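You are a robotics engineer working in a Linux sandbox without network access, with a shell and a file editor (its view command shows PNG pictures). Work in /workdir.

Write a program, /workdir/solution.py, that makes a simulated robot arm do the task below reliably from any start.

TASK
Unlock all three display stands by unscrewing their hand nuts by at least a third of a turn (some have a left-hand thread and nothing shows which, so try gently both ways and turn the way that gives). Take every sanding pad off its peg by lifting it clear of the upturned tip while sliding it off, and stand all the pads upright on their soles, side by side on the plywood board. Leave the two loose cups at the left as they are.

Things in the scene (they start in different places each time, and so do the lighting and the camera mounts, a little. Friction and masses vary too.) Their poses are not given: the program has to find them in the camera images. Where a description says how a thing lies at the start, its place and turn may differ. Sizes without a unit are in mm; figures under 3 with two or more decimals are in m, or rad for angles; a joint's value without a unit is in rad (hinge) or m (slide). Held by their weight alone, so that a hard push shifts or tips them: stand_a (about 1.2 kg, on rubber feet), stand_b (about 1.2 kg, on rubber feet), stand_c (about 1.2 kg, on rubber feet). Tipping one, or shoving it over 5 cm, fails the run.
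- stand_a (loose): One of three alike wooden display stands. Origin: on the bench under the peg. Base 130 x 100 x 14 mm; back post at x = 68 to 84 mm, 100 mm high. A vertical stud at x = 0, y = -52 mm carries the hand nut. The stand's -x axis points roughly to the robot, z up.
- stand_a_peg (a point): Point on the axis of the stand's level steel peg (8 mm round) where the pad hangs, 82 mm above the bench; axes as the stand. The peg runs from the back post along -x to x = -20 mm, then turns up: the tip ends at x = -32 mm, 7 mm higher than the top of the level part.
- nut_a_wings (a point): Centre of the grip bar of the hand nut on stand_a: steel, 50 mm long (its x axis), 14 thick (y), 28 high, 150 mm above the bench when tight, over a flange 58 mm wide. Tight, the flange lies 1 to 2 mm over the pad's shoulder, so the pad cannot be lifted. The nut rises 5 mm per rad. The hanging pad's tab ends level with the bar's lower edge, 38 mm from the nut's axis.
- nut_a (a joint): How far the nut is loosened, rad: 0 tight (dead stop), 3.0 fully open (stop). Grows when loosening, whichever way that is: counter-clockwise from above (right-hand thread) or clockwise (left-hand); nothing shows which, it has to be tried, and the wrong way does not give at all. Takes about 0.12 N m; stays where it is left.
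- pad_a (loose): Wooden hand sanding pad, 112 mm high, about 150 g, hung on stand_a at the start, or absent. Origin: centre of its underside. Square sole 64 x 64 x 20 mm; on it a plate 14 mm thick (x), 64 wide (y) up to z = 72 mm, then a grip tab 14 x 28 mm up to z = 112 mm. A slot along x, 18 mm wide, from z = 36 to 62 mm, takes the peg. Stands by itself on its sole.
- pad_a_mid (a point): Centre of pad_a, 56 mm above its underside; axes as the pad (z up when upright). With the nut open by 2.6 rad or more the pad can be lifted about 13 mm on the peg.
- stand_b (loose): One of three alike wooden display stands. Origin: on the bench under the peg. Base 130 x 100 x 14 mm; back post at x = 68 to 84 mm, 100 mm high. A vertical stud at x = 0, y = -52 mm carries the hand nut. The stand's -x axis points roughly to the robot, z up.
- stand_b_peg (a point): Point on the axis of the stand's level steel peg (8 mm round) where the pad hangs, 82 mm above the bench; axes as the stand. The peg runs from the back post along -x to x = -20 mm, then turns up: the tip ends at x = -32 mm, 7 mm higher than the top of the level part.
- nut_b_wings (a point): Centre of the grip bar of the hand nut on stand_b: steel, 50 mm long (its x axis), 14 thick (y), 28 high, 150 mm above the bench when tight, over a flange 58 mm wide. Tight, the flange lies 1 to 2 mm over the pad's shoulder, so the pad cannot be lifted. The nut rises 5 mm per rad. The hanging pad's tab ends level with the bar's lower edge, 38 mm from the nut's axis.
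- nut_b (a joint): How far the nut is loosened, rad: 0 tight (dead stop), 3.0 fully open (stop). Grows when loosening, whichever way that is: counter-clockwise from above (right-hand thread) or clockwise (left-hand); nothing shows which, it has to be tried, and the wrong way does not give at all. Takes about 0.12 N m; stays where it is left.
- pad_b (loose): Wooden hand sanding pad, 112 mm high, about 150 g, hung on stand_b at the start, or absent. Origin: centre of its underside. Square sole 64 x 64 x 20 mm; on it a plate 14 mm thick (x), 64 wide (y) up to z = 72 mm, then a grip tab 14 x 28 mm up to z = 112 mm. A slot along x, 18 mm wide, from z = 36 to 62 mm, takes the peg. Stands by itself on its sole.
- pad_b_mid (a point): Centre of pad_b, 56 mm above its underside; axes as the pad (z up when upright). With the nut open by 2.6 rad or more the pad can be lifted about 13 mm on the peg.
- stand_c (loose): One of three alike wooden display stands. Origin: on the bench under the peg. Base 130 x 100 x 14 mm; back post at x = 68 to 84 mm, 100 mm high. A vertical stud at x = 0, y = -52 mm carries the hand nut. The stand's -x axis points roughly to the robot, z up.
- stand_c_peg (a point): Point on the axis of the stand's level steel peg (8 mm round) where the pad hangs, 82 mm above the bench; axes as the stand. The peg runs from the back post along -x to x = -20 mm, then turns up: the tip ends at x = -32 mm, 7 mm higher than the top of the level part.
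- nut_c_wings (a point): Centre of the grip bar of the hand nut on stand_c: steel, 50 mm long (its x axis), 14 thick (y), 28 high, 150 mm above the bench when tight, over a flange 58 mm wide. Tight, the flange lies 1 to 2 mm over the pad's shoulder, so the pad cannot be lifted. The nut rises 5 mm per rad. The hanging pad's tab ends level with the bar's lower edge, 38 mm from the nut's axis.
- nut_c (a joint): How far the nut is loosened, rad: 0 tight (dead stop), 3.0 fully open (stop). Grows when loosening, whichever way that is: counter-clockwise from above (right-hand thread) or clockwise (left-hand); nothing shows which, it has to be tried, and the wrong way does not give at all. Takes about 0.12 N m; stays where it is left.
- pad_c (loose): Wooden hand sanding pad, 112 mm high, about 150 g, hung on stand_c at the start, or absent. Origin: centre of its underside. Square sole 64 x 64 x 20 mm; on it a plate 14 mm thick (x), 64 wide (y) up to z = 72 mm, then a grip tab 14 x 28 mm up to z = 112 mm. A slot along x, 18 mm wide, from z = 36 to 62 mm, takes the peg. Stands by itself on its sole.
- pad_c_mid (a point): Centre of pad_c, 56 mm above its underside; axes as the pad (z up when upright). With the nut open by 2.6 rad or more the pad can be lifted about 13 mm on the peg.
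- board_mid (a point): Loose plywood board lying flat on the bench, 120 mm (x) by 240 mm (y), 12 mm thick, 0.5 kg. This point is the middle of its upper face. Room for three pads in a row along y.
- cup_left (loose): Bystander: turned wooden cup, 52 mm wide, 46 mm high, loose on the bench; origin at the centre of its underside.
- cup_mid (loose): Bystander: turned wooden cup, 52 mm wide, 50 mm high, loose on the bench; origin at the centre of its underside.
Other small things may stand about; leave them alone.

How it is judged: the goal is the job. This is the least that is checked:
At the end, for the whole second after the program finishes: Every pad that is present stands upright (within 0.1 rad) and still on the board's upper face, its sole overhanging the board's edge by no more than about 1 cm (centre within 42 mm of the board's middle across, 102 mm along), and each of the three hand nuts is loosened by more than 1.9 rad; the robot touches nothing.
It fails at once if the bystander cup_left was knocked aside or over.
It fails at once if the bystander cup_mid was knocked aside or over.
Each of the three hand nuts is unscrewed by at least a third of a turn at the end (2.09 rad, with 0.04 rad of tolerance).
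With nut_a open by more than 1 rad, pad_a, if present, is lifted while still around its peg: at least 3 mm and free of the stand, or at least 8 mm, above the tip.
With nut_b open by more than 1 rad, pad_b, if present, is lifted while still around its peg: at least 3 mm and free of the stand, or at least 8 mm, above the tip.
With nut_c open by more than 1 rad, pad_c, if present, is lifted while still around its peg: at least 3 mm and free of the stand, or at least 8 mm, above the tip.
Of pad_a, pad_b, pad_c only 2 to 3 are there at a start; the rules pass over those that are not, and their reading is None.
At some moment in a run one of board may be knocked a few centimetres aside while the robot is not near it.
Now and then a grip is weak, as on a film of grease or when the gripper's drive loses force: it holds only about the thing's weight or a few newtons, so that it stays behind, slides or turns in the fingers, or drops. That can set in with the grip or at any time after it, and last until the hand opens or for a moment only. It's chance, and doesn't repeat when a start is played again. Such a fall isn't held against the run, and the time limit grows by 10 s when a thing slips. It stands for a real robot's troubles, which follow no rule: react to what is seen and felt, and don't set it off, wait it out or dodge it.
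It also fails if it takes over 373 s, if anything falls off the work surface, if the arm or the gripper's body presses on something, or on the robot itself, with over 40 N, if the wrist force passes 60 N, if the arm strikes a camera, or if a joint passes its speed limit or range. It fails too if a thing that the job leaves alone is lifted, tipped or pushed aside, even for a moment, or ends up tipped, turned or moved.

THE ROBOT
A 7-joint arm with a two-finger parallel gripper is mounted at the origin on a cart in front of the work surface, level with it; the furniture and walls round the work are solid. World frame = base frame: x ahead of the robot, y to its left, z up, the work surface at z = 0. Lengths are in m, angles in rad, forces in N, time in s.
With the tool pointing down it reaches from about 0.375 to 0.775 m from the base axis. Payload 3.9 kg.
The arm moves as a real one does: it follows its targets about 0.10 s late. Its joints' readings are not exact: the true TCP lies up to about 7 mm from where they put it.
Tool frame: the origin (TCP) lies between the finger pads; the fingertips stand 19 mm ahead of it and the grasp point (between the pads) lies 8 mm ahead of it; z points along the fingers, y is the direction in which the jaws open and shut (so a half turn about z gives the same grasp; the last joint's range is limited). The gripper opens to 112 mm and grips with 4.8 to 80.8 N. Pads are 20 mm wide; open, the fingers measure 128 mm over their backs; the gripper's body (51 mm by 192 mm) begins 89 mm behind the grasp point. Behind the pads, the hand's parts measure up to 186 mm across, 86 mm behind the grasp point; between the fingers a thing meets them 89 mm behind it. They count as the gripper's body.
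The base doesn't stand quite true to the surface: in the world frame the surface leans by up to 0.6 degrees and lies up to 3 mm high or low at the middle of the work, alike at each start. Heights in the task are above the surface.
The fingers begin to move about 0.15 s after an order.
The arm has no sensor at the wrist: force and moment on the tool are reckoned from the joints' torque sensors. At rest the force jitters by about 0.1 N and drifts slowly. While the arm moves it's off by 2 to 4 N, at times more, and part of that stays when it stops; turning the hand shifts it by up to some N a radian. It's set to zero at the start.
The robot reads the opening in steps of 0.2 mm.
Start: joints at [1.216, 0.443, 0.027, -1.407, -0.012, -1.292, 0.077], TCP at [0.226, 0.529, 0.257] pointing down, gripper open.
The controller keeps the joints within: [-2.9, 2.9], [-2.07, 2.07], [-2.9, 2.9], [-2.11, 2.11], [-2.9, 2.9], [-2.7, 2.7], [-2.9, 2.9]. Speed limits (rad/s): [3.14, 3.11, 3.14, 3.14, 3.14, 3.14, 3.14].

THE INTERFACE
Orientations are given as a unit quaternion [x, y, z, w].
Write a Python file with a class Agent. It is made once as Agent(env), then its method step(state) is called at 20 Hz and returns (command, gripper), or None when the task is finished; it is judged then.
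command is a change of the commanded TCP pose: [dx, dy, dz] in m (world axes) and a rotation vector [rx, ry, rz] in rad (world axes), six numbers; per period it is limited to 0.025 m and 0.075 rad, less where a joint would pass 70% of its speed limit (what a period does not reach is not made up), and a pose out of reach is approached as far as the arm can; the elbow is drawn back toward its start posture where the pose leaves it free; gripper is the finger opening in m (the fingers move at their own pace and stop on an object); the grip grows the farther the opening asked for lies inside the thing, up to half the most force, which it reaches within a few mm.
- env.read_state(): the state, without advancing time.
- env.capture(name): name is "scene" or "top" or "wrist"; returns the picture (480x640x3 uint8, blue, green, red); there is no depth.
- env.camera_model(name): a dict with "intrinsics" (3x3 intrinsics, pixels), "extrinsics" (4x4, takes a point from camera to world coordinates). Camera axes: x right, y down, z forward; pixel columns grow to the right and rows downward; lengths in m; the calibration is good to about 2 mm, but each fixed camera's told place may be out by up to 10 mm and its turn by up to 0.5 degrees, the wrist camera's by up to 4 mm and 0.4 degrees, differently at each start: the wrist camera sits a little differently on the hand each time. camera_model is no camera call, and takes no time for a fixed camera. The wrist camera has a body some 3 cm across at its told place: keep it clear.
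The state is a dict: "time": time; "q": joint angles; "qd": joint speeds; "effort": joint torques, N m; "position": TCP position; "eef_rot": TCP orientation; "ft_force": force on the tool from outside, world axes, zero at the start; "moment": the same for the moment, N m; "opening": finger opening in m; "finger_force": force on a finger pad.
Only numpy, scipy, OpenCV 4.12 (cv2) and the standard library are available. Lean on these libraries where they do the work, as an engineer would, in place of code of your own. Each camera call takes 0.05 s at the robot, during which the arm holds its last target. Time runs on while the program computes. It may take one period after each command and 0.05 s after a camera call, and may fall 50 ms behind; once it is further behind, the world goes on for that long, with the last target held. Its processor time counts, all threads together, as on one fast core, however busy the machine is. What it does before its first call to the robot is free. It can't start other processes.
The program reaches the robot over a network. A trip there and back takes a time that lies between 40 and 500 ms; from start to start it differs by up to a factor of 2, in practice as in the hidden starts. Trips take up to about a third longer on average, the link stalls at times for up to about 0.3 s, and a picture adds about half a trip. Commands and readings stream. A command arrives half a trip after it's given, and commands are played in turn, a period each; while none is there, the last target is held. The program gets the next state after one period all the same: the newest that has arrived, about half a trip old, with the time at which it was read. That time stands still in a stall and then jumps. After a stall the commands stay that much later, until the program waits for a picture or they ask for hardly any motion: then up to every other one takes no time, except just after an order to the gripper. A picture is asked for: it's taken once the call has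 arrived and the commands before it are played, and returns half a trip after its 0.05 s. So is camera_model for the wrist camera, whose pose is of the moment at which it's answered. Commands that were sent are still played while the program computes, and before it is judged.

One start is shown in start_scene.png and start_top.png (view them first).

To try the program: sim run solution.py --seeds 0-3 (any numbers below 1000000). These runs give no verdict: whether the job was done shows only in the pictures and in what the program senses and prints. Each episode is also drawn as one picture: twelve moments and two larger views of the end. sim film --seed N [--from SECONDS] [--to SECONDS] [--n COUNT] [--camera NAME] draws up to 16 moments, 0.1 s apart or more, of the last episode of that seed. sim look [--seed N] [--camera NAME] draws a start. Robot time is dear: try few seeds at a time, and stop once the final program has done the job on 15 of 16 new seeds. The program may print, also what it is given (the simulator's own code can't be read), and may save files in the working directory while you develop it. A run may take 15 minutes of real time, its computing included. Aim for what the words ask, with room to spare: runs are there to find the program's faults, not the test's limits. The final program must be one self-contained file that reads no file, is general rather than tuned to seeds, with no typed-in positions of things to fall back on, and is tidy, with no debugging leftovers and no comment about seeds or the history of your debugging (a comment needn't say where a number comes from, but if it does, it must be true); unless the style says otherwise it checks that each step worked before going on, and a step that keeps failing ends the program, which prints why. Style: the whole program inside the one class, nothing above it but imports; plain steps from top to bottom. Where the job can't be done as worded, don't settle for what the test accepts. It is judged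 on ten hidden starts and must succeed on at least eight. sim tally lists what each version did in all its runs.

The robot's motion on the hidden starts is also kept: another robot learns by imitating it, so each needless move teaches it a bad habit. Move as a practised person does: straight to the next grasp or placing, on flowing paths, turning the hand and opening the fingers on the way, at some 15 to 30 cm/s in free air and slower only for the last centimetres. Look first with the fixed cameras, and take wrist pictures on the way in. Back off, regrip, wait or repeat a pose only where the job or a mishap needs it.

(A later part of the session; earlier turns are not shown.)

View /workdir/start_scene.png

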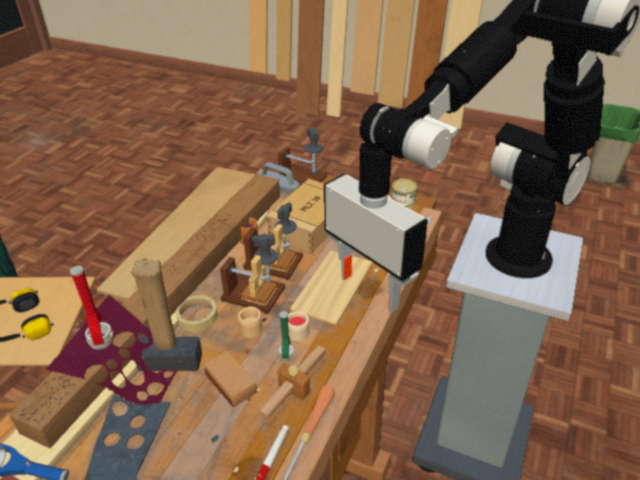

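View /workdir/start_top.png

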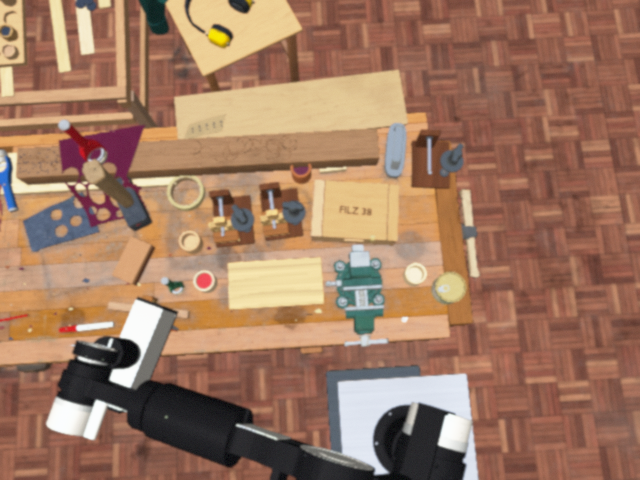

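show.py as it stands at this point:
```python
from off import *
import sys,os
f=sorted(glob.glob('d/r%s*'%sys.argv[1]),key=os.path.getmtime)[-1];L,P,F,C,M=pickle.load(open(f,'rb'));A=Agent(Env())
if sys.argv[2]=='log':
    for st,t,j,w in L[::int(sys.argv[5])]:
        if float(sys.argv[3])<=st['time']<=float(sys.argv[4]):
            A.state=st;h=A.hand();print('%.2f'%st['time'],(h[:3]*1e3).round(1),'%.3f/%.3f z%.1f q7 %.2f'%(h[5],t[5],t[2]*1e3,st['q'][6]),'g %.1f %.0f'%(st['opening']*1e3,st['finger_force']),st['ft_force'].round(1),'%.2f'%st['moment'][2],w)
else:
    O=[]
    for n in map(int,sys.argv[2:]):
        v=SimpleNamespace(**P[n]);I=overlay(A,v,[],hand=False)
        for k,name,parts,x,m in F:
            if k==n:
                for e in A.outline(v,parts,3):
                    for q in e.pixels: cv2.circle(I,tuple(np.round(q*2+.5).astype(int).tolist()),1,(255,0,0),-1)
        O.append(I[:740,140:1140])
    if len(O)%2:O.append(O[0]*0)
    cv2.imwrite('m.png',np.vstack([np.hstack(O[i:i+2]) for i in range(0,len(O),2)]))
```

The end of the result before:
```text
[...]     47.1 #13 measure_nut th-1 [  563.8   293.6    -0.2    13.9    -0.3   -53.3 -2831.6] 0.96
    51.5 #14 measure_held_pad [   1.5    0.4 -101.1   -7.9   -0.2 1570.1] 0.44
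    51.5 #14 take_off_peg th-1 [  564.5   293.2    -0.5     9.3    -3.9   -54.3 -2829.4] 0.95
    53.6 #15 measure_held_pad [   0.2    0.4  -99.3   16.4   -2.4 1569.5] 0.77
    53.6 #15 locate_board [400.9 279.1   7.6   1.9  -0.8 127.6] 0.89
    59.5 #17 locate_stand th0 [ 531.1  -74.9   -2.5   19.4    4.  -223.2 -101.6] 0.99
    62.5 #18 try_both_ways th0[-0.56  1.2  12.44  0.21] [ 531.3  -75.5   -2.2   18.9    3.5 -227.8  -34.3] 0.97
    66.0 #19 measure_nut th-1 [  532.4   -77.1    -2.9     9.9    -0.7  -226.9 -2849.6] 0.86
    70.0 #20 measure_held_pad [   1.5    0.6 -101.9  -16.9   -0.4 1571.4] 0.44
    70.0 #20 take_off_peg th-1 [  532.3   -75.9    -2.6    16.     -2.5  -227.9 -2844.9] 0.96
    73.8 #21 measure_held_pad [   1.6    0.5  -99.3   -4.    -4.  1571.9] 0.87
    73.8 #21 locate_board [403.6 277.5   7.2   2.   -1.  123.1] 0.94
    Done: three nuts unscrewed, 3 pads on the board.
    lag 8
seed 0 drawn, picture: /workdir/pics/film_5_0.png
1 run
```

```bash
cd /workdir; python3 show.py 56218 log 7 60 4;python3 show.py 56218 6 7 8 14 21 22
```

View /workdir/m.png

View /workdir/pics/film_5_0.png

```text
7.44 [559.4 378.2 160.4] 1.406/1.546 z160.4 q7 -0.71 g 14.0 18 [-10.   -3.7  26. ] -0.27 unscrew/turn_nut/move
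7.62 [559.4 378.2 160.5] 1.428/1.813 z161.7 q7 -0.73 g 14.0 18 [-8.8 -3.2 26.8] -0.34 unscrew/turn_nut/move
7.83 [559.4 378.2 161.5] 1.622/2.083 z163.1 q7 -0.91 g 14.0 18 [-10.9  -4.6  26.7] -0.29 unscrew/turn_nut/move
8.04 [559.4 378.2 162.9] 1.889/2.353 z164.4 q7 -1.15 g 14.0 18 [-10.2  -4.   26.6] -0.38 unscrew/turn_nut/move
8.25 [559.4 378.1 164.3] 2.169/2.623 z165.8 q7 -1.41 g 14.0 18 [-13.   -6.5  27.2] -0.34 unscrew/turn_nut/move
8.44 [559.4 378.1 165.6] 2.428/2.893 z167.1 q7 -1.65 g 14.0 18 [-13.1  -6.7  27.1] -0.39 unscrew/turn_nut/move
8.65 [559.4 378.1 167.1] 2.709/3.163 z168.5 q7 -1.91 g 14.0 18 [-13.4  -8.3  27.3] -0.44 unscrew/turn_nut/move
8.84 [559.4 378.  168.3] 2.967/3.422 z169.8 q7 -2.15 g 14.0 19 [-13.5  -9.3  28.1] -0.50 unscrew/turn_nut/move
9.05 [559.4 378.  169.8] -3.035/3.515 z170.3 q7 -2.42 g 14.0 19 [-14.2 -11.   26.6] -0.59 unscrew/turn_nut/move
9.25 [559.4 378.  170.9] -2.820/3.515 z170.3 q7 -2.62 g 14.0 19 [-12.9 -12.1  27.8] -0.55 unscrew/release/hold
9.43 [559.5 377.9 171. ] -2.771/3.515 z170.3 q7 -2.67 g 14.0 19 [-14.1 -10.9  28.8] -0.61 unscrew/release/hold
9.64 [559.5 376.8 170.2] -2.767/3.515 z170.3 q7 -2.68 g 16.7 0 [-4.9 -7.1 -1.2] -0.25 unscrew/release/hold
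9.85 [559.1 375.4 169.4] -2.768/3.515 z170.3 q7 -2.69 g 36.8 0 [-3.6 -6.   0.1] -0.22 unscrew/release/hold
10.45 [559.3 377.1 170.8] -2.768/3.515 z170.3 q7 -2.69 g 38.0 0 [-4.3 -6.2 -0.6] -0.24 unscrew/release/hold
10.66 [559.5 377.  171. ] -2.768/3.515 z170.3 q7 -2.70 g 43.1 0 [-4.  -6.5 -0.4] -0.22 unscrew/release/hold
10.88 [559.4 376.9 171.4] -2.768/3.435 z170.3 q7 -2.70 g 66.1 0 [-4.8 -5.9  0.1] -0.28 unscrew/move
11.05 [559.6 377.2 171.8] -2.770/3.178 z170.4 q7 -2.70 g 68.0 0 [-4.5 -6.1 -1.2] -0.22 unscrew/move
11.28 [559.6 377.3 172.1] -2.920/2.908 z170.5 q7 -2.57 g 68.0 0 [-6.4 -6.  -2.1] -0.30 unscrew/move
11.47 [559.8 377.2 172.2] 3.113/2.638 z170.6 q7 -2.35 g 68.0 0 [-6.6 -4.5 -1.8] -0.24 unscrew/move
11.67 [559.8 377.5 172.3] 2.844/2.368 z170.7 q7 -2.11 g 68.0 0 [-5.3 -3.9 -1.9] -0.11 unscrew/move
11.88 [559.9 377.7 172.4] 2.562/2.098 z170.8 q7 -1.86 g 68.0 0 [-4.1 -2.6 -0.4] -0.05 unscrew/move
12.05 [560.3 378.1 172.5] 2.326/1.828 z170.9 q7 -1.65 g 68.0 0 [-5.3 -1.6 -1.3] -0.06 unscrew/move
12.28 [560.9 378.6 172.6] 2.023/1.558 z171.0 q7 -1.37 g 68.0 0 [-5.3 -0.  -0.4] -0.04 unscrew/move
12.47 [561.6 379.2 172.7] 1.753/1.288 z171.1 q7 -1.12 g 68.0 0 [-2.1 -0.9 -0. ] 0.06 unscrew/move
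12.68 [561.9 379.5 172.8] 1.483/1.018 z171.2 q7 -0.87 g 68.0 0 [-2.8 -0.1 -0.8] 0.06 unscrew/move
12.85 [562.  379.6 172.9] 1.246/0.748 z171.3 q7 -0.65 g 68.0 0 [-1.8  0.  -0.3] 0.04 unscrew/move
13.07 [562.1 379.7 173. ] 0.943/0.481 z171.4 q7 -0.37 g 68.0 0 [ 0.2  0.2 -0.3] -0.01 unscrew/move
13.27 [562.2 379.8 173.1] 0.684/0.349 z171.5 q7 -0.12 g 68.0 0 [ 0.6 -2.1 -1.2] -0.01 unscrew/move
13.45 [562.3 379.8 173.1] 0.453/0.346 z171.5 q7 0.09 g 68.0 0 [ 0.7 -1.1 -0.4] -0.05 unscrew/settle/hold
13.67 [561.9 380.7 172.7] 0.351/0.346 z171.5 q7 0.20 g 68.0 0 [ 2.  -1.5 -0.6] -0.10 unscrew/settle/hold
13.86 [560.3 382.2 169.7] 0.350/0.346 z171.5 q7 0.21 g 68.0 0 [ 2.1 -1.2  0.9] -0.09 unscrew/settle/hold
14.07 [560.4 379.3 171. ] 0.347/0.346 z171.5 q7 0.22 g 68.0 0 [ 1.7 -0.5 -0.8] -0.07 unscrew/grip/hold
14.27 [560.  378.3 172. ] 0.346/0.346 z171.5 q7 0.23 g 68.0 0 [ 1.4 -0.7 -0.6] -0.06 unscrew/grip/hold
14.47 [559.6 377.9 172.1] 0.346/0.346 z171.5 q7 0.24 g 60.3 0 [ 2.1 -1.7 -0.8] -0.08 unscrew/grip/hold
14.65 [560.1 378.2 172.1] 0.346/0.346 z171.5 q7 0.25 g 39.0 0 [ 1.9 -1.8 -1.4] -0.10 unscrew/grip/hold
14.87 [560.3 378.4 172.1] 0.346/0.346 z171.5 q7 0.26 g 15.2 0 [ 1.9 -1.6 -1.2] -0.08 unscrew/grip/hold
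15.06 [560.3 378.3 172.1] 0.346/0.355 z171.3 q7 0.26 g 14.0 14 [ 1.7 -1.7 -0.9] -0.08 unscrew/turn_nut/move
15.24 [560.3 378.3 172.1] 0.346/0.523 z171.7 q7 0.27 g 14.0 14 [ 1.5 -2.1 -0.4] -0.07 unscrew/turn_nut/move
15.47 [560.4 378.4 172.3] 0.387/0.792 z173.0 q7 0.24 g 14.0 15 [-0.5 -2.1  3.9] -0.21 unscrew/turn_nut/move
15.62 [560.3 378.6 173. ] 0.535/1.001 z174.0 q7 0.11 g 14.0 15 [ 1.  -1.   3.4] -0.28 unscrew/turn_nut/move
15.87 [560.1 378.9 174.7] 0.851/1.026 z174.2 q7 -0.18 g 14.0 15 [-2. -0.  4.] -0.24 unscrew/turn_nut/hold
16.02 [560.1 379.1 175.4] 0.990/1.026 z174.2 q7 -0.30 g 14.0 15 [-3.6 -2.5  4.5] -0.17 unscrew/release/hold
16.26 [560.1 379.1 175.5] 1.023/1.026 z174.2 q7 -0.33 g 14.0 15 [-5.2 -1.2  5.5] -0.17 unscrew/release/hold
16.40 [560.5 378.8 175.6] 1.025/1.026 z174.2 q7 -0.33 g 19.1 0 [-0.8 -0.4 -1.2] 0.01 unscrew/release/hold
16.68 [560.5 378.8 175.6] 1.026/1.026 z174.6 q7 -0.33 g 37.8 0 [ 0.3  0.5 -1.7] -0.02 take_off_peg/move
17.27 [560.5 378.8 175.6] 1.027/1.039 z197.2 q7 -0.33 g 38.0 0 [ 0.4  0.5 -1.9] -0.05 take_off_peg/move
17.45 [559.4 377.8 176.3] 1.027/1.227 z212.0 q7 -0.33 g 38.0 0 [-1.3 -1.3 -2.9] 0.07 take_off_peg/move
17.68 [560.2 383.2 205.1] 1.104/1.488 z210.4 q7 -0.40 g 38.0 0 [-0.  -0.5 -0.3] 0.00 take_off_peg/move
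17.87 [558.  405.4 215.8] 1.325/1.591 z185.8 q7 -0.57 g 38.0 0 [-1.4 -0.8 -0.6] 0.10 take_off_peg/move
18.05 [556.5 421.7 211.4] 1.516/1.592 z162.9 q7 -0.73 g 38.0 0 [-1.8  1.2  1.4] 0.04 take_off_peg/move
18.27 [557.5 428.8 183.4] 1.586/1.592 z142.9 q7 -0.79 g 38.0 0 [-1.3  0.6 -0.5] -0.00 take_off_peg/move
18.38 [556.8 429.1 169. ] 1.590/1.592 z125.3 q7 -0.79 g 38.0 0 [-2.3  1.2  1. ] -0.03 take_off_peg/move
18.67 [555.8 429.7 141.6] 1.592/1.592 z121.8 q7 -0.79 g 38.0 0 [-2.8  0.7 -0. ] 0.01 take_off_peg/move
18.84 [555.5 430.  127.5] 1.592/1.592 z121.8 q7 -0.79 g 38.0 0 [-2.1 -0.3 -0.1] 0.04 take_off_peg/settle/hold
19.07 [555.2 430.  122.1] 1.592/1.592 z121.8 q7 -0.80 g 38.0 0 [-1.7 -0.6  0.3] 0.04 take_off_peg/grip/hold
19.26 [554.7 429.7 122.1] 1.592/1.592 z121.8 q7 -0.80 g 38.0 0 [-1.6  0.7  0. ] 0.00 take_off_peg/grip/hold
19.47 [554.2 429.3 121.5] 1.592/1.592 z121.8 q7 -0.80 g 30.2 0 [-1.6  0.7  0.2] -0.01 take_off_peg/grip/hold
19.68 [554.7 429.7 121.7] 1.592/1.592 z121.8 q7 -0.80 g 14.0 2 [-1.8  1.3  0.5] -0.04 take_off_peg/grip/hold
19.88 [554.9 430.  121.9] 1.592/1.592 z124.2 q7 -0.81 g 14.0 14 [-2.3  0.9 -1.3] -0.00 take_off_peg/move
20.07 [555.3 430.2 122.3] 1.592/1.592 z131.1 q7 -0.81 g 14.0 14 [-1.9  1.5 -1.2] -0.06 take_off_peg/move
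20.27 [556.2 431.1 123.9] 1.592/1.592 z133.0 q7 -0.81 g 14.0 14 [-2.2 -0.4 -3.3] 0.06 take_off_peg/move
20.48 [555.  430.1 127.2] 1.592/1.592 z133.0 q7 -0.81 g 14.0 14 [-0.3  0.4 -3.4] -0.02 take_off_peg/move
21.13 [555.4 430.2 133.6] 1.592/1.592 z133.1 q7 -0.81 g 14.0 14 [-2.7  0.4 -3. ] 0.01 take_off_peg/move
21.32 [554.9 430.6 134.9] 1.591/1.592 z133.2 q7 -0.81 g 14.0 14 [-2.   1.6 -2.4] -0.02 take_off_peg/move
21.52 [544.7 430.1 134.8] 1.593/1.592 z135.5 q7 -0.81 g 14.0 14 [-1.4  1.1 -2.4] -0.03 take_off_peg/move
21.73 [532.3 429.9 134.8] 1.593/1.592 z143.7 q7 -0.80 g 14.0 14 [-1.3  0.4 -2.4] -0.00 take_off_peg/move
21.91 [523.3 429.6 138.9] 1.593/1.592 z151.3 q7 -0.79 g 14.0 14 [-1.6 -0.1 -2.2] 0.03 take_off_peg/move
22.12 [516.1 430.3 146.9] 1.592/1.592 z158.5 q7 -0.79 g 14.0 14 [-0.9  0.5 -3.1] -0.00 take_off_peg/move
22.15 [514.6 430.2 147.9] 1.592/1.592 z167.3 q7 -0.79 g 14.0 14 [-0.7  0.7 -2.8] -0.01 take_off_peg/move
22.52 [495.2 429.  156. ] 1.592/1.592 z167.8 q7 -0.77 g 14.0 14 [ 0.3  1.4 -2.6] -0.05 stand_on_board/look/hold
23.27 [482.3 428.4 169.1] 1.591/1.599 z167.8 q7 -0.76 g 14.0 14 [-2.2  0.1 -2.5] 0.03 stand_on_board/move
23.43 [482.2 428.5 169.1] 1.591/1.637 z167.9 q7 -0.76 g 14.0 14 [-2.   0.3 -2.2] 0.03 stand_on_board/move
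23.63 [467.5 421.  165.4] 1.605/1.680 z166.1 q7 -0.77 g 14.0 14 [-0.4  0.9 -1. ] -0.01 stand_on_board/move
23.87 [417.5 399.4 167. ] 1.654/1.692 z144.6 q7 -0.79 g 14.0 14 [-2.8  0.5 -1.3] 0.00 stand_on_board/move
24.06 [385.  385.7 161.7] 1.687/1.692 z124.7 q7 -0.81 g 14.0 14 [-3.7 -0.9 -1.6] 0.04 stand_on_board/move
24.06 [385.  385.7 161.7] 1.687/1.692 z118.2 q7 -0.81 g 14.0 14 [-3.7 -0.9 -1.6] 0.04 stand_on_board/move
24.43 [380.9 384.1 134.3] 1.692/1.692 z114.7 q7 -0.81 g 14.0 14 [-3.  -1.   0.4] 0.06 stand_on_board/move
24.67 [380.9 383.8 122.4] 1.692/1.692 z114.5 q7 -0.81 g 14.0 14 [-3.8  0.6 -1.4] -0.01 stand_on_board/hold
24.86 [380.9 384.  116.8] 1.692/1.692 z114.5 q7 -0.81 g 14.0 14 [-2.6 -0.  -1.3] 0.02 stand_on_board/hold
25.04 [380.9 384.  115.1] 1.692/1.692 z114.5 q7 -0.82 g 14.0 14 [-2.4 -0.5 -1.4] 0.02 stand_on_board/move
25.25 [380.6 383.7 115. ] 1.692/1.692 z113.3 q7 -0.82 g 14.0 14 [-2.5 -0.3 -1.8] 0.02 stand_on_board/move
25.46 [380.3 383.3 114.6] 1.692/1.692 z113.0 q7 -0.82 g 14.0 14 [-2.3  0.3 -1.7] 0.02 stand_on_board/hold
25.67 [380.1 383.1 114. ] 1.692/1.692 z113.0 q7 -0.82 g 14.0 14 [-2.   0.2 -0.7] -0.00 stand_on_board/hold
25.78 [380.2 383.2 113.3] 1.692/1.692 z113.0 q7 -0.82 g 14.0 14 [-2.6  0.3  0.4] 0.01 stand_on_board/move
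26.04 [380.7 383.8 113.4] 1.692/1.692 z111.8 q7 -0.82 g 14.0 14 [-2.4  0.5  0.7] 0.01 stand_on_board/move
26.23 [380.9 384.  113.6] 1.692/1.692 z111.5 q7 -0.83 g 14.0 14 [-2.7 -0.4 -0.7] 0.04 stand_on_board/hold
26.46 [380.9 384.1 113.2] 1.692/1.692 z111.5 q7 -0.83 g 14.0 14 [-3.  -0.8 -1.1] 0.06 stand_on_board/hold
26.64 [381.1 384.3 112.3] 1.692/1.692 z111.5 q7 -0.83 g 14.0 14 [-3.4 -1.  -1.9] 0.06 stand_on_board/move
26.86 [380.9 384.1 112.1] 1.692/1.692 z110.3 q7 -0.83 g 14.0 14 [-3.3 -1.2 -1.8] 0.09 stand_on_board/move
26.92 [380.9 384.  112.1] 1.692/1.692 z110.0 q7 -0.83 g 14.0 14 [-3.3 -1.2 -1.9] 0.07 stand_on_board/hold
27.26 [381.  384.2 111.8] 1.692/1.692 z110.0 q7 -0.83 g 14.0 14 [-2.   0.1 -2. ] 0.00 stand_on_board/hold
27.45 [381.2 384.4 110.9] 1.692/1.692 z110.0 q7 -0.83 g 14.0 14 [-1.9 -0.  -1.5] 0.01 stand_on_board/move
27.62 [381.1 384.3 110.8] 1.692/1.692 z108.8 q7 -0.83 g 14.0 14 [-2.4  0.3 -1.3] 0.00 stand_on_board/move
27.87 [381.  384.1 110.7] 1.692/1.692 z108.5 q7 -0.83 g 14.0 14 [-2.8  0.3 -1.4] 0.00 stand_on_board/hold
28.06 [381.  384.1 110.3] 1.692/1.692 z108.5 q7 -0.84 g 14.0 14 [-2.6  0.2 -1.3] 0.01 stand_on_board/hold
28.23 [381.2 384.4 109.4] 1.692/1.692 z108.5 q7 -0.84 g 14.0 14 [-3.1  0.1 -2. ] 0.02 stand_on_board/move
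28.42 [381.1 384.3 109.3] 1.692/1.692 z107.3 q7 -0.84 g 14.0 14 [-2.9  0.4 -1.3] 0.01 stand_on_board/move
28.42 [381.1 384.3 109.3] 1.692/1.692 z107.0 q7 -0.84 g 14.0 14 [-2.9  0.4 -1.3] 0.01 stand_on_board/hold
28.87 [381.1 384.2 109.2] 1.692/1.692 z107.0 q7 -0.84 g 14.0 14 [-2.   0.6  2.2] -0.02 stand_on_board/hold
29.07 [381.5 384.3 109. ] 1.692/1.692 z107.0 q7 -0.84 g 14.0 15 [-3.5 -0.4 12.3] 0.01 stand_on_board/release/hold
29.27 [381.5 384.3 109. ] 1.692/1.692 z107.0 q7 -0.84 g 14.0 15 [-3.3 -0.5 16.2] 0.05 stand_on_board/release/hold
29.47 [381.3 384.4 108.5] 1.692/1.692 z107.0 q7 -0.84 g 17.4 0 [-1.5  0.4  0.7] 0.00 stand_on_board/release/hold
29.66 [381.  384.2 107.5] 1.692/1.692 z107.5 q7 -0.84 g 36.3 0 [-2.9  0.2 -0.3] -0.00 approach_nut/move
30.15 [381.  384.1 107.5] 1.692/1.692 z132.5 q7 -0.84 g 38.0 0 [-2.9  0.6 -0.1] -0.02 approach_nut/move
30.39 [380.9 384.  107.6] 1.692/1.691 z181.8 q7 -0.84 g 38.0 0 [-2.6  0.9 -0.6] 0.00 approach_nut/move
30.57 [379.7 382.8 113.9] 1.692/1.577 z210.7 q7 -0.84 g 38.0 0 [-2.7 -0.  -3. ] 0.02 approach_nut/move
30.78 [380.2 384.1 160.1] 1.693/1.314 z212.0 q7 -0.84 g 38.0 0 [-0.7  0.1 -1.4] 0.00 approach_nut/move
30.94 [382.  384.1 196.4] 1.669/1.044 z212.0 q7 -0.82 g 38.0 0 [-3.8 -0.1 -0.1] 0.07 approach_nut/move
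31.18 [400.6 370.7 215.3] 1.438/0.774 z212.0 q7 -0.65 g 38.0 0 [-1.8  1.2 -0.7] 0.00 approach_nut/move
31.38 [423.5 352.5 215.9] 1.170/0.504 z212.0 q7 -0.45 g 38.0 0 [-1.9  1.6 -0.9] 0.01 approach_nut/move
31.57 [445.6 335.4 215.8] 0.911/0.234 z212.0 q7 -0.26 g 38.0 0 [ 0.1  1.1 -0.6] -0.04 approach_nut/move
31.78 [470.5 316.  215.8] 0.619/-0.036 z212.0 q7 -0.05 g 38.0 0 [ 1.5 -0.1  0.3] -0.06 approach_nut/move
31.82 [474.3 313.  215.8] 0.574/-0.306 z212.0 q7 -0.01 g 38.0 0 [ 1.1  0.5 -0.2] -0.05 approach_nut/move
32.18 [516.5 280.2 215.9] 0.079/-0.511 z212.0 q7 0.36 g 38.0 0 [ 2.4 -1.9 -1.4] -0.14 approach_nut/move
32.38 [538.6 263.1 216. ] -0.180/-0.533 z212.0 q7 0.56 g 38.0 0 [ 2.5 -3.4  0.3] -0.20 approach_nut/look/hold
33.10 [569.9 236.3 211.6] -0.532/-0.532 z211.1 q7 0.86 g 38.0 0 [ 2. -4.  1.] -0.19 unscrew/move
33.33 [569.4 234.9 212.2] -0.534/-0.509 z198.5 q7 0.86 g 38.0 0 [ 3.8 -3.8 -0.1] -0.25 unscrew/move
33.52 [567.6 236.3 208.5] -0.525/-0.496 z179.4 q7 0.86 g 38.0 0 [ 2.7 -4.3  0.5] -0.24 unscrew/move
33.73 [562.4 241.  192. ] -0.502/-0.496 z161.8 q7 0.86 g 38.0 0 [ 1.6 -4.3  0.5] -0.21 unscrew/move
33.93 [562.2 242.  176.3] -0.495/-0.496 z158.2 q7 0.86 g 38.0 0 [ 2.8 -5.1  0. ] -0.26 unscrew/move
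34.13 [561.6 241.5 160.8] -0.495/-0.496 z158.2 q7 0.87 g 38.0 0 [ 2.3 -5.1  0.2] -0.24 unscrew/settle/hold
34.33 [561.6 241.3 157.8] -0.496/-0.496 z158.2 q7 0.87 g 38.0 0 [ 3.  -4.8  0.2] -0.27 unscrew/grip/hold
34.39 [561.5 241.2 156.9] -0.496/-0.496 z158.2 q7 0.88 g 38.0 0 [ 3.7 -5.2 -0. ] -0.31 unscrew/grip/hold
34.73 [561.5 241.2 157.2] -0.496/-0.496 z158.2 q7 0.89 g 16.9 0 [ 2.7 -4.6  0.4] -0.24 unscrew/grip/hold
34.91 [561.4 240.9 157.9] -0.496/-0.493 z158.2 q7 0.89 g 14.0 14 [ 3.3 -6.6 -4.7] -0.30 unscrew/try_both_ways/move
35.12 [561.4 241.3 158.2] -0.496/-0.459 z157.8 q7 0.90 g 14.0 14 [ 3.5 -5.8 -7.5] -0.30 unscrew/try_both_ways/move
35.33 [561.4 241.5 158.4] -0.495/-0.436 z157.5 q7 0.90 g 14.0 14 [ 2.7 -5.8 -8.2] -0.33 unscrew/try_both_ways/move
35.51 [561.8 241.4 158.4] -0.477/-0.436 z157.5 q7 0.89 g 14.0 15 [ 3.8 -6.6 -7.6] -0.54 unscrew/try_both_ways/settle/hold
36.23 [562.  241.5 158.3] -0.435/-0.438 z157.5 q7 0.87 g 14.0 15 [ 5.6 -5.8 -5.6] -0.52 unscrew/try_both_ways/move
36.40 [562.  241.4 158.3] -0.436/-0.473 z157.5 q7 0.87 g 14.0 15 [ 5.6 -5.9 -5.7] -0.49 unscrew/try_both_ways/move
36.63 [561.6 241.6 158.2] -0.450/-0.523 z157.5 q7 0.89 g 14.0 14 [ 2.6 -5.7 -5.1] -0.18 unscrew/try_both_ways/move
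36.84 [561.4 241.6 158.1] -0.487/-0.554 z157.5 q7 0.92 g 14.0 14 [ 3.  -6.8 -3.4] -0.15 unscrew/try_both_ways/move
37.02 [561.4 241.5 158.1] -0.528/-0.556 z157.5 q7 0.96 g 14.0 14 [ 0.9 -7.6  0.4] -0.10 unscrew/try_both_ways/settle/hold
37.63 [561.6 241.6 158.4] -0.557/-0.565 z157.3 q7 1.00 g 14.0 14 [ -1.9 -10.2   1.2] -0.28 unscrew/turn_nut/move
37.83 [561.6 241.6 158.3] -0.558/-0.732 z157.7 q7 1.00 g 14.0 14 [-2.2 -9.6  2.4] -0.23 unscrew/turn_nut/move
38.04 [561.6 241.5 158.4] -0.599/-1.001 z159.0 q7 1.04 g 14.0 14 [-3.1 -7.3  7.4] -0.06 unscrew/turn_nut/move
38.23 [561.1 240.7 160.3] -0.800/-1.271 z160.4 q7 1.22 g 14.0 14 [  3.6  -4.6 -10.5] -0.25 unscrew/turn_nut/move
38.42 [561.4 240.3 161.6] -1.057/-1.271 z160.4 q7 1.45 g 14.0 14 [  2.2  -5.9 -11.8] -0.24 unscrew/release/hold
38.62 [561.6 240.  162.5] -1.258/-1.271 z160.4 q7 1.64 g 14.0 14 [ -0.3  -5.9 -12.1] -0.23 unscrew/release/hold
38.81 [561.6 241.6 162.8] -1.273/-1.271 z160.4 q7 1.66 g 18.1 0 [ 0.8 -8.  -1.1] -0.42 unscrew/release/hold
39.02 [562.3 243.2 161.7] -1.270/-1.271 z160.4 q7 1.67 g 37.0 0 [ 0.7 -6.7 -0. ] -0.33 unscrew/look/hold
39.72 [561.6 241.4 160.9] -1.272/-1.271 z160.4 q7 1.68 g 38.0 0 [ 1.  -6.   0.1] -0.29 unscrew/release/hold
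39.94 [561.3 241.2 161. ] -1.272/-1.271 z160.4 q7 1.68 g 38.5 0 [ 1.3 -5.9 -0.4] -0.30 unscrew/release/hold
40.11 [561.1 241.4 161. ] -1.271/-1.269 z160.4 q7 1.69 g 55.7 0 [ 1.1 -6.3 -1.1] -0.32 unscrew/move
40.33 [561.4 241.4 161. ] -1.272/-1.134 z160.6 q7 1.69 g 67.8 0 [ 1.  -6.7 -0.8] -0.32 unscrew/move
40.52 [561.6 241.3 161. ] -1.258/-0.866 z161.0 q7 1.68 g 68.0 0 [ 0.6 -6.5  0.3] -0.33 unscrew/move
40.73 [561.5 241.4 161.1] -1.078/-0.596 z161.3 q7 1.53 g 68.0 0 [ 0.6 -6.4 -1.1] -0.32 unscrew/move
40.94 [561.4 241.3 161.7] -0.791/-0.326 z161.7 q7 1.27 g 68.0 0 [ 1.3 -5.7 -0.5] -0.27 unscrew/move
41.12 [561.4 241.1 162.1] -0.543/-0.056 z162.1 q7 1.05 g 68.0 0 [ 2.6 -5.2 -0.3] -0.27 unscrew/move
41.33 [561.3 240.9 162.5] -0.262/0.214 z162.5 q7 0.80 g 68.0 0 [ 3.2 -2.5 -1.7] -0.19 unscrew/move
41.54 [561.3 240.8 162.9] 0.019/0.484 z162.9 q7 0.54 g 68.0 0 [ 3.  -1.6 -0.1] -0.17 unscrew/move
41.73 [561.5 240.8 163.3] 0.278/0.754 z163.3 q7 0.30 g 68.0 0 [ 2.5 -1.9 -0.9] -0.13 unscrew/move
41.94 [561.9 240.9 163.7] 0.559/1.024 z163.7 q7 0.04 g 68.0 0 [ 1.8 -1.2 -0.5] -0.05 unscrew/move
42.13 [562.3 241.1 164.1] 0.818/1.294 z164.0 q7 -0.20 g 68.0 0 [ 0.3 -0.6 -1.5] 0.01 unscrew/move
42.29 [562.7 241.3 164.4] 1.031/1.564 z164.4 q7 -0.41 g 68.0 0 [-0.6 -0.2 -1.2] 0.05 unscrew/move
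42.52 [562.6 241.2 164.9] 1.335/1.811 z164.8 q7 -0.69 g 68.0 0 [-1.6  1.2 -0.3] 0.00 unscrew/move
42.73 [562.6 241.  165.3] 1.627/1.876 z164.9 q7 -0.97 g 68.0 0 [-2.6  0.8 -1.1] -0.01 unscrew/move
42.94 [562.5 241.  165.6] 1.837/1.876 z164.9 q7 -1.17 g 68.0 0 [-4.5 -0.5 -1.1] 0.04 unscrew/settle/hold
43.11 [561.9 238.2 165. ] 1.874/1.876 z164.9 q7 -1.22 g 68.0 0 [-3.  -0.2 -0.4] 0.02 unscrew/grip/hold
43.33 [561.2 238.4 166.5] 1.875/1.876 z164.9 q7 -1.23 g 68.0 0 [-3.   0.8 -0.8] -0.05 unscrew/grip/hold
43.51 [561.2 239.5 167.9] 1.876/1.876 z164.9 q7 -1.24 g 67.5 0 [-3.8  0.2 -1.2] -0.03 unscrew/grip/hold
43.73 [560.9 239.6 167.1] 1.876/1.876 z164.9 q7 -1.26 g 43.1 0 [-4.7  0.9 -0.1] -0.05 unscrew/grip/hold
43.88 [560.6 239.5 166.1] 1.876/1.876 z164.9 q7 -1.26 g 25.4 0 [-3.  -0.2 -0.8] -0.00 unscrew/grip/hold
44.14 [560.8 239.5 165.8] 1.875/1.867 z164.7 q7 -1.27 g 14.0 15 [ 0.3  0.3 -1.6] -0.01 unscrew/turn_nut/move
44.33 [560.8 239.5 165.7] 1.875/1.699 z165.1 q7 -1.28 g 14.0 15 [-1.  -0.2 -0.3] -0.04 unscrew/turn_nut/move
44.53 [560.8 239.6 165.7] 1.860/1.430 z166.4 q7 -1.28 g 14.0 14 [-1.4  1.   3.3] 0.14 unscrew/turn_nut/move
44.73 [561.  239.6 166.5] 1.687/1.160 z167.7 q7 -1.13 g 14.0 14 [-3.2 -0.4  4. ] 0.25 unscrew/turn_nut/move
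44.94 [561.2 239.8 167.8] 1.412/0.890 z169.1 q7 -0.88 g 14.0 15 [-3.  -1.1  5.7] 0.21 unscrew/turn_nut/move
45.13 [561.3 239.9 169. ] 1.153/0.620 z170.4 q7 -0.65 g 14.0 15 [-2.4 -1.   6.6] 0.19 unscrew/turn_nut/move
45.31 [561.3 239.8 170.2] 0.917/0.350 z171.8 q7 -0.44 g 14.0 15 [-2.  -0.3  6.2] 0.17 unscrew/turn_nut/move
45.52 [561.6 239.9 171.5] 0.624/0.080 z173.1 q7 -0.18 g 14.0 16 [ 0.7 -1.   3.9] 0.09 unscrew/turn_nut/move
45.73 [561.7 239.8 172.9] 0.354/-0.134 z174.2 q7 0.07 g 14.0 16 [ 1.  -3.1  4.6] 0.10 unscrew/turn_nut/move
45.94 [561.7 239.7 174.1] 0.094/-0.162 z174.4 q7 0.31 g 14.0 16 [ 1.9 -3.9  2.6] 0.02 unscrew/turn_nut/hold
46.13 [561.7 239.5 175.1] -0.110/-0.162 z174.4 q7 0.50 g 14.0 15 [ 1.4 -4.2  3.8] -0.01 unscrew/release/hold
46.33 [561.6 239.8 175.3] -0.161/-0.162 z174.4 q7 0.55 g 14.0 16 [ 1.3 -7.5 11.1] -0.00 unscrew/release/hold
46.54 [561.1 241.9 173.9] -0.162/-0.162 z174.4 q7 0.56 g 19.8 0 [ 2.1 -5.1 -1.5] -0.24 unscrew/release/hold
46.73 [560.2 242.  172.1] -0.160/-0.162 z174.8 q7 0.56 g 36.8 0 [ 2.9 -3.6 -1. ] -0.21 take_off_peg/move
47.41 [560.9 239.5 175. ] -0.163/-0.176 z197.4 q7 0.58 g 38.0 0 [ 2.2 -2.  -0.5] -0.13 take_off_peg/move
47.58 [561.2 239.8 176.4] -0.163/-0.364 z212.0 q7 0.58 g 38.0 0 [ 3.7 -2.3 -1.6] -0.18 take_off_peg/move
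47.83 [561.3 241.2 206.7] -0.235/-0.634 z212.0 q7 0.66 g 38.0 0 [ 3.6 -3.3  0.6] -0.22 take_off_peg/move
48.02 [563.8 248.1 217.5] -0.466/-0.904 z212.0 q7 0.89 g 38.0 0 [ 2.8 -6.1 -0.1] -0.31 take_off_peg/move
48.18 [564.4 256.2 217.6] -0.679/-1.174 z212.0 q7 1.10 g 38.0 0 [ 2.4 -7.1  0.2] -0.36 take_off_peg/move
48.42 [565.7 268.1 217.4] -0.991/-1.443 z211.8 q7 1.41 g 38.0 0 [ 2.2 -7.6 -0.5] -0.41 take_off_peg/move
48.62 [566.7 277.7 217.4] -1.246/-1.614 z195.5 q7 1.66 g 38.0 0 [ 0.2 -8.1 -1.3] -0.40 take_off_peg/move
48.83 [567.8 287.6 215.5] -1.509/-1.624 z169.1 q7 1.93 g 38.0 0 [-0.6 -6.8  1.4] -0.37 take_off_peg/move
49.00 [570.3 291.4 199.5] -1.615/-1.624 z149.1 q7 2.03 g 38.0 0 [ 0.3 -9.   2.7] -0.40 take_off_peg/move
49.21 [566.  297.3 169. ] -1.623/-1.624 z129.4 q7 2.05 g 38.0 0 [-0.1 -6.8  0.3] -0.32 take_off_peg/move
49.42 [566.2 296.2 145.6] -1.623/-1.624 z120.0 q7 2.06 g 38.0 0 [-0.8 -8.7  0.8] -0.42 take_off_peg/move
49.62 [566.3 295.3 125.6] -1.624/-1.624 z119.8 q7 2.06 g 38.0 0 [-0.6 -8.4 -0.6] -0.40 take_off_peg/settle/hold
49.81 [566.3 294.9 119.5] -1.624/-1.624 z119.8 q7 2.07 g 38.0 0 [-0.7 -8.   1. ] -0.39 take_off_peg/grip/hold
50.01 [565.9 294.6 116.6] -1.624/-1.624 z119.8 q7 2.08 g 38.0 0 [-0.2 -7.3  0.6] -0.34 take_off_peg/grip/hold
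50.22 [566.2 294.8 118.3] -1.624/-1.624 z119.8 q7 2.09 g 25.4 0 [-1.3 -7.5 -0.6] -0.38 take_off_peg/grip/hold
50.39 [566.2 295.  119.8] -1.624/-1.624 z120.2 q7 2.09 g 14.0 0 [-0.7 -7.3 -1.1] -0.34 take_off_peg/move
50.62 [566.5 295.1 120.1] -1.624/-1.624 z125.8 q7 2.10 g 14.0 14 [-0.5 -7.2 -3.1] -0.33 take_off_peg/move
50.73 [566.5 295.1 120.5] -1.624/-1.624 z130.7 q7 2.11 g 14.0 14 [-0.6 -7.9 -3.7] -0.36 take_off_peg/move
51.02 [566.4 294.9 125.8] -1.624/-1.624 z131.0 q7 2.11 g 14.0 14 [-0.7 -8.2 -3.1] -0.40 take_off_peg/look/hold
51.68 [566.7 295.2 131.7] -1.624/-1.624 z131.0 q7 2.13 g 14.0 14 [-0.2 -6.8 -3.2] -0.33 take_off_peg/move
51.89 [566.9 295.2 131.8] -1.624/-1.624 z131.1 q7 2.13 g 14.0 14 [-1.1 -7.8 -3.9] -0.36 take_off_peg/move
52.07 [563.  295.  132.9] -1.625/-1.624 z131.6 q7 2.13 g 14.0 14 [ 0.6 -6.8 -3.9] -0.31 take_off_peg/move
52.28 [551.7 292.7 132.4] -1.630/-1.624 z137.3 q7 2.15 g 14.0 14 [ 1.  -8.6 -3. ] -0.37 take_off_peg/move
52.49 [538.9 295.8 134. ] -1.626/-1.624 z145.8 q7 2.16 g 14.0 14 [ 0.6 -7.7 -2.2] -0.33 take_off_peg/move
52.69 [531.9 297.4 140.5] -1.624/-1.624 z152.2 q7 2.17 g 14.0 14 [-0.1 -7.6 -3.2] -0.36 take_off_peg/move
52.88 [521.1 298.  148.3] -1.625/-1.624 z162.0 q7 2.18 g 14.0 14 [ 1.2 -7.6 -2.1] -0.34 take_off_peg/move
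53.09 [502.1 298.7 155.3] -1.623/-1.624 z165.8 q7 2.20 g 14.0 14 [-1.5 -7.1 -3. ] -0.34 take_off_peg/move
53.24 [495.7 299.6 163.5] -1.623/-1.623 z165.8 q7 2.21 g 14.0 14 [ 0.9 -7.1 -3.7] -0.32 stand_on_board/move
53.90 [493.2 299.9 166.4] -1.622/-1.575 z166.4 q7 2.21 g 14.0 14 [-0.6 -8.  -2.1] -0.38 stand_on_board/move
54.09 [488.5 296.5 165.7] -1.619/-1.482 z166.7 q7 2.21 g 14.0 14 [ 1.1 -7.7 -2.2] -0.33 stand_on_board/move
54.29 [462.2 287.9 165.9] -1.569/-1.442 z149.6 q7 2.18 g 14.0 14 [ 0.9 -6.1 -3.3] -0.28 stand_on_board/move
54.51 [414.4 280.  166. ] -1.477/-1.442 z123.0 q7 2.14 g 14.0 14 [-0.7 -7.8 -1.2] -0.33 stand_on_board/move
54.69 [402.3 278.9 150.5] -1.451/-1.442 z113.1 q7 2.13 g 14.0 14 [-0.3 -7.9 -1. ] -0.39 stand_on_board/move
54.91 [402.3 279.  124.2] -1.446/-1.442 z107.8 q7 2.13 g 14.0 14 [-0.3 -6.8 -3.2] -0.34 stand_on_board/move
55.07 [401.6 280.5 115. ] -1.441/-1.442 z106.9 q7 2.13 g 14.0 14 [ 1.  -7.5 -1.7] -0.35 stand_on_board/move
55.32 [400.1 282.4 108.1] -1.439/-1.442 z106.9 q7 2.13 g 14.0 14 [ 0.8 -6.2 -1.6] -0.31 stand_on_board/hold
55.52 [400.6 281.9 107.8] -1.440/-1.442 z106.9 q7 2.13 g 14.0 14 [ 0.5 -6.8  0.5] -0.33 stand_on_board/hold
55.70 [400.8 281.3 107.7] -1.441/-1.442 z106.9 q7 2.13 g 14.0 14 [-0.6 -7.7  6. ] -0.37 stand_on_board/release/hold
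55.92 [400.8 281.2 107.7] -1.442/-1.442 z106.9 q7 2.13 g 14.0 14 [-0.  -7.3  5.8] -0.37 stand_on_board/release/hold
56.11 [400.7 280.9 107.4] -1.442/-1.442 z106.9 q7 2.13 g 20.8 0 [ 0.5 -7.7 -0.6] -0.39 stand_on_board/look/hold
56.64 [400.3 280.9 107.1] -1.442/-1.442 z109.3 q7 2.12 g 38.0 0 [ 0.3 -8.2 -0.7] -0.40 approach_nut/move
56.85 [400.3 280.9 107.1] -1.442/-1.442 z144.4 q7 2.12 g 38.0 0 [ 0.1 -8.2 -0.7] -0.40 approach_nut/move
57.03 [399.2 279.9 111.1] -1.442/-1.435 z192.7 q7 2.12 g 38.0 0 [-0.2 -6.2 -2. ] -0.29 approach_nut/move
57.23 [399.1 281.1 150.4] -1.442/-1.315 z211.8 q7 2.12 g 38.0 0 [-0.8 -6.8 -1.2] -0.33 approach_nut/move
57.43 [399.7 279.6 196.2] -1.414/-1.120 z212.0 q7 2.09 g 38.0 0 [ 0.3 -5.7  0.4] -0.35 approach_nut/move
57.62 [411.6 250.1 211.9] -1.284/-0.924 z212.0 q7 1.90 g 38.0 0 [-0.  -5.8 -0.1] -0.31 approach_nut/move
57.82 [424.2 200.6 212. ] -1.094/-0.729 z212.0 q7 1.61 g 38.0 0 [ 0.5 -5.5 -1. ] -0.25 approach_nut/move
58.03 [440.  148.6 212.1] -0.880/-0.533 z212.0 q7 1.28 g 38.0 0 [ 2.1 -4.1 -0.1] -0.22 approach_nut/move
58.24 [454.3  97.3 212.2] -0.676/-0.338 z212.0 q7 0.96 g 38.0 0 [ 1.6 -4.9 -0.3] -0.23 approach_nut/move
58.43 [467.2  49.3 214.3] -0.491/-0.143 z212.0 q7 0.67 g 38.0 0 [ 3.5 -4.7 -0.3] -0.28 approach_nut/move
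58.64 [482.9  -0.3 214.6] -0.287/0.053 z212.0 q7 0.36 g 38.0 0 [ 2.1 -3.3  0.2] -0.17 approach_nut/move
58.84 [496.9 -47.5 214.6] -0.093/0.218 z212.0 q7 0.07 g 38.0 0 [ 2.5 -1.5 -2. ] -0.13 approach_nut/move
59.05 [511.6 -96.1 214.5] 0.107/0.245 z212.0 q7 -0.22 g 38.0 0 [ 3.1 -1.3 -0. ] -0.14 approach_nut/look/hold
59.64 [ 521.5 -131.9  213.1] 0.246/0.246 z211.0 q7 -0.42 g 38.0 0 [ 2.7 -0.6 -0.2] -0.12 unscrew/move
59.84 [ 521.4 -132.8  212.7] 0.245/0.266 z197.4 q7 -0.42 g 38.0 0 [ 2.8 -0.9 -0.3] -0.15 unscrew/move
```

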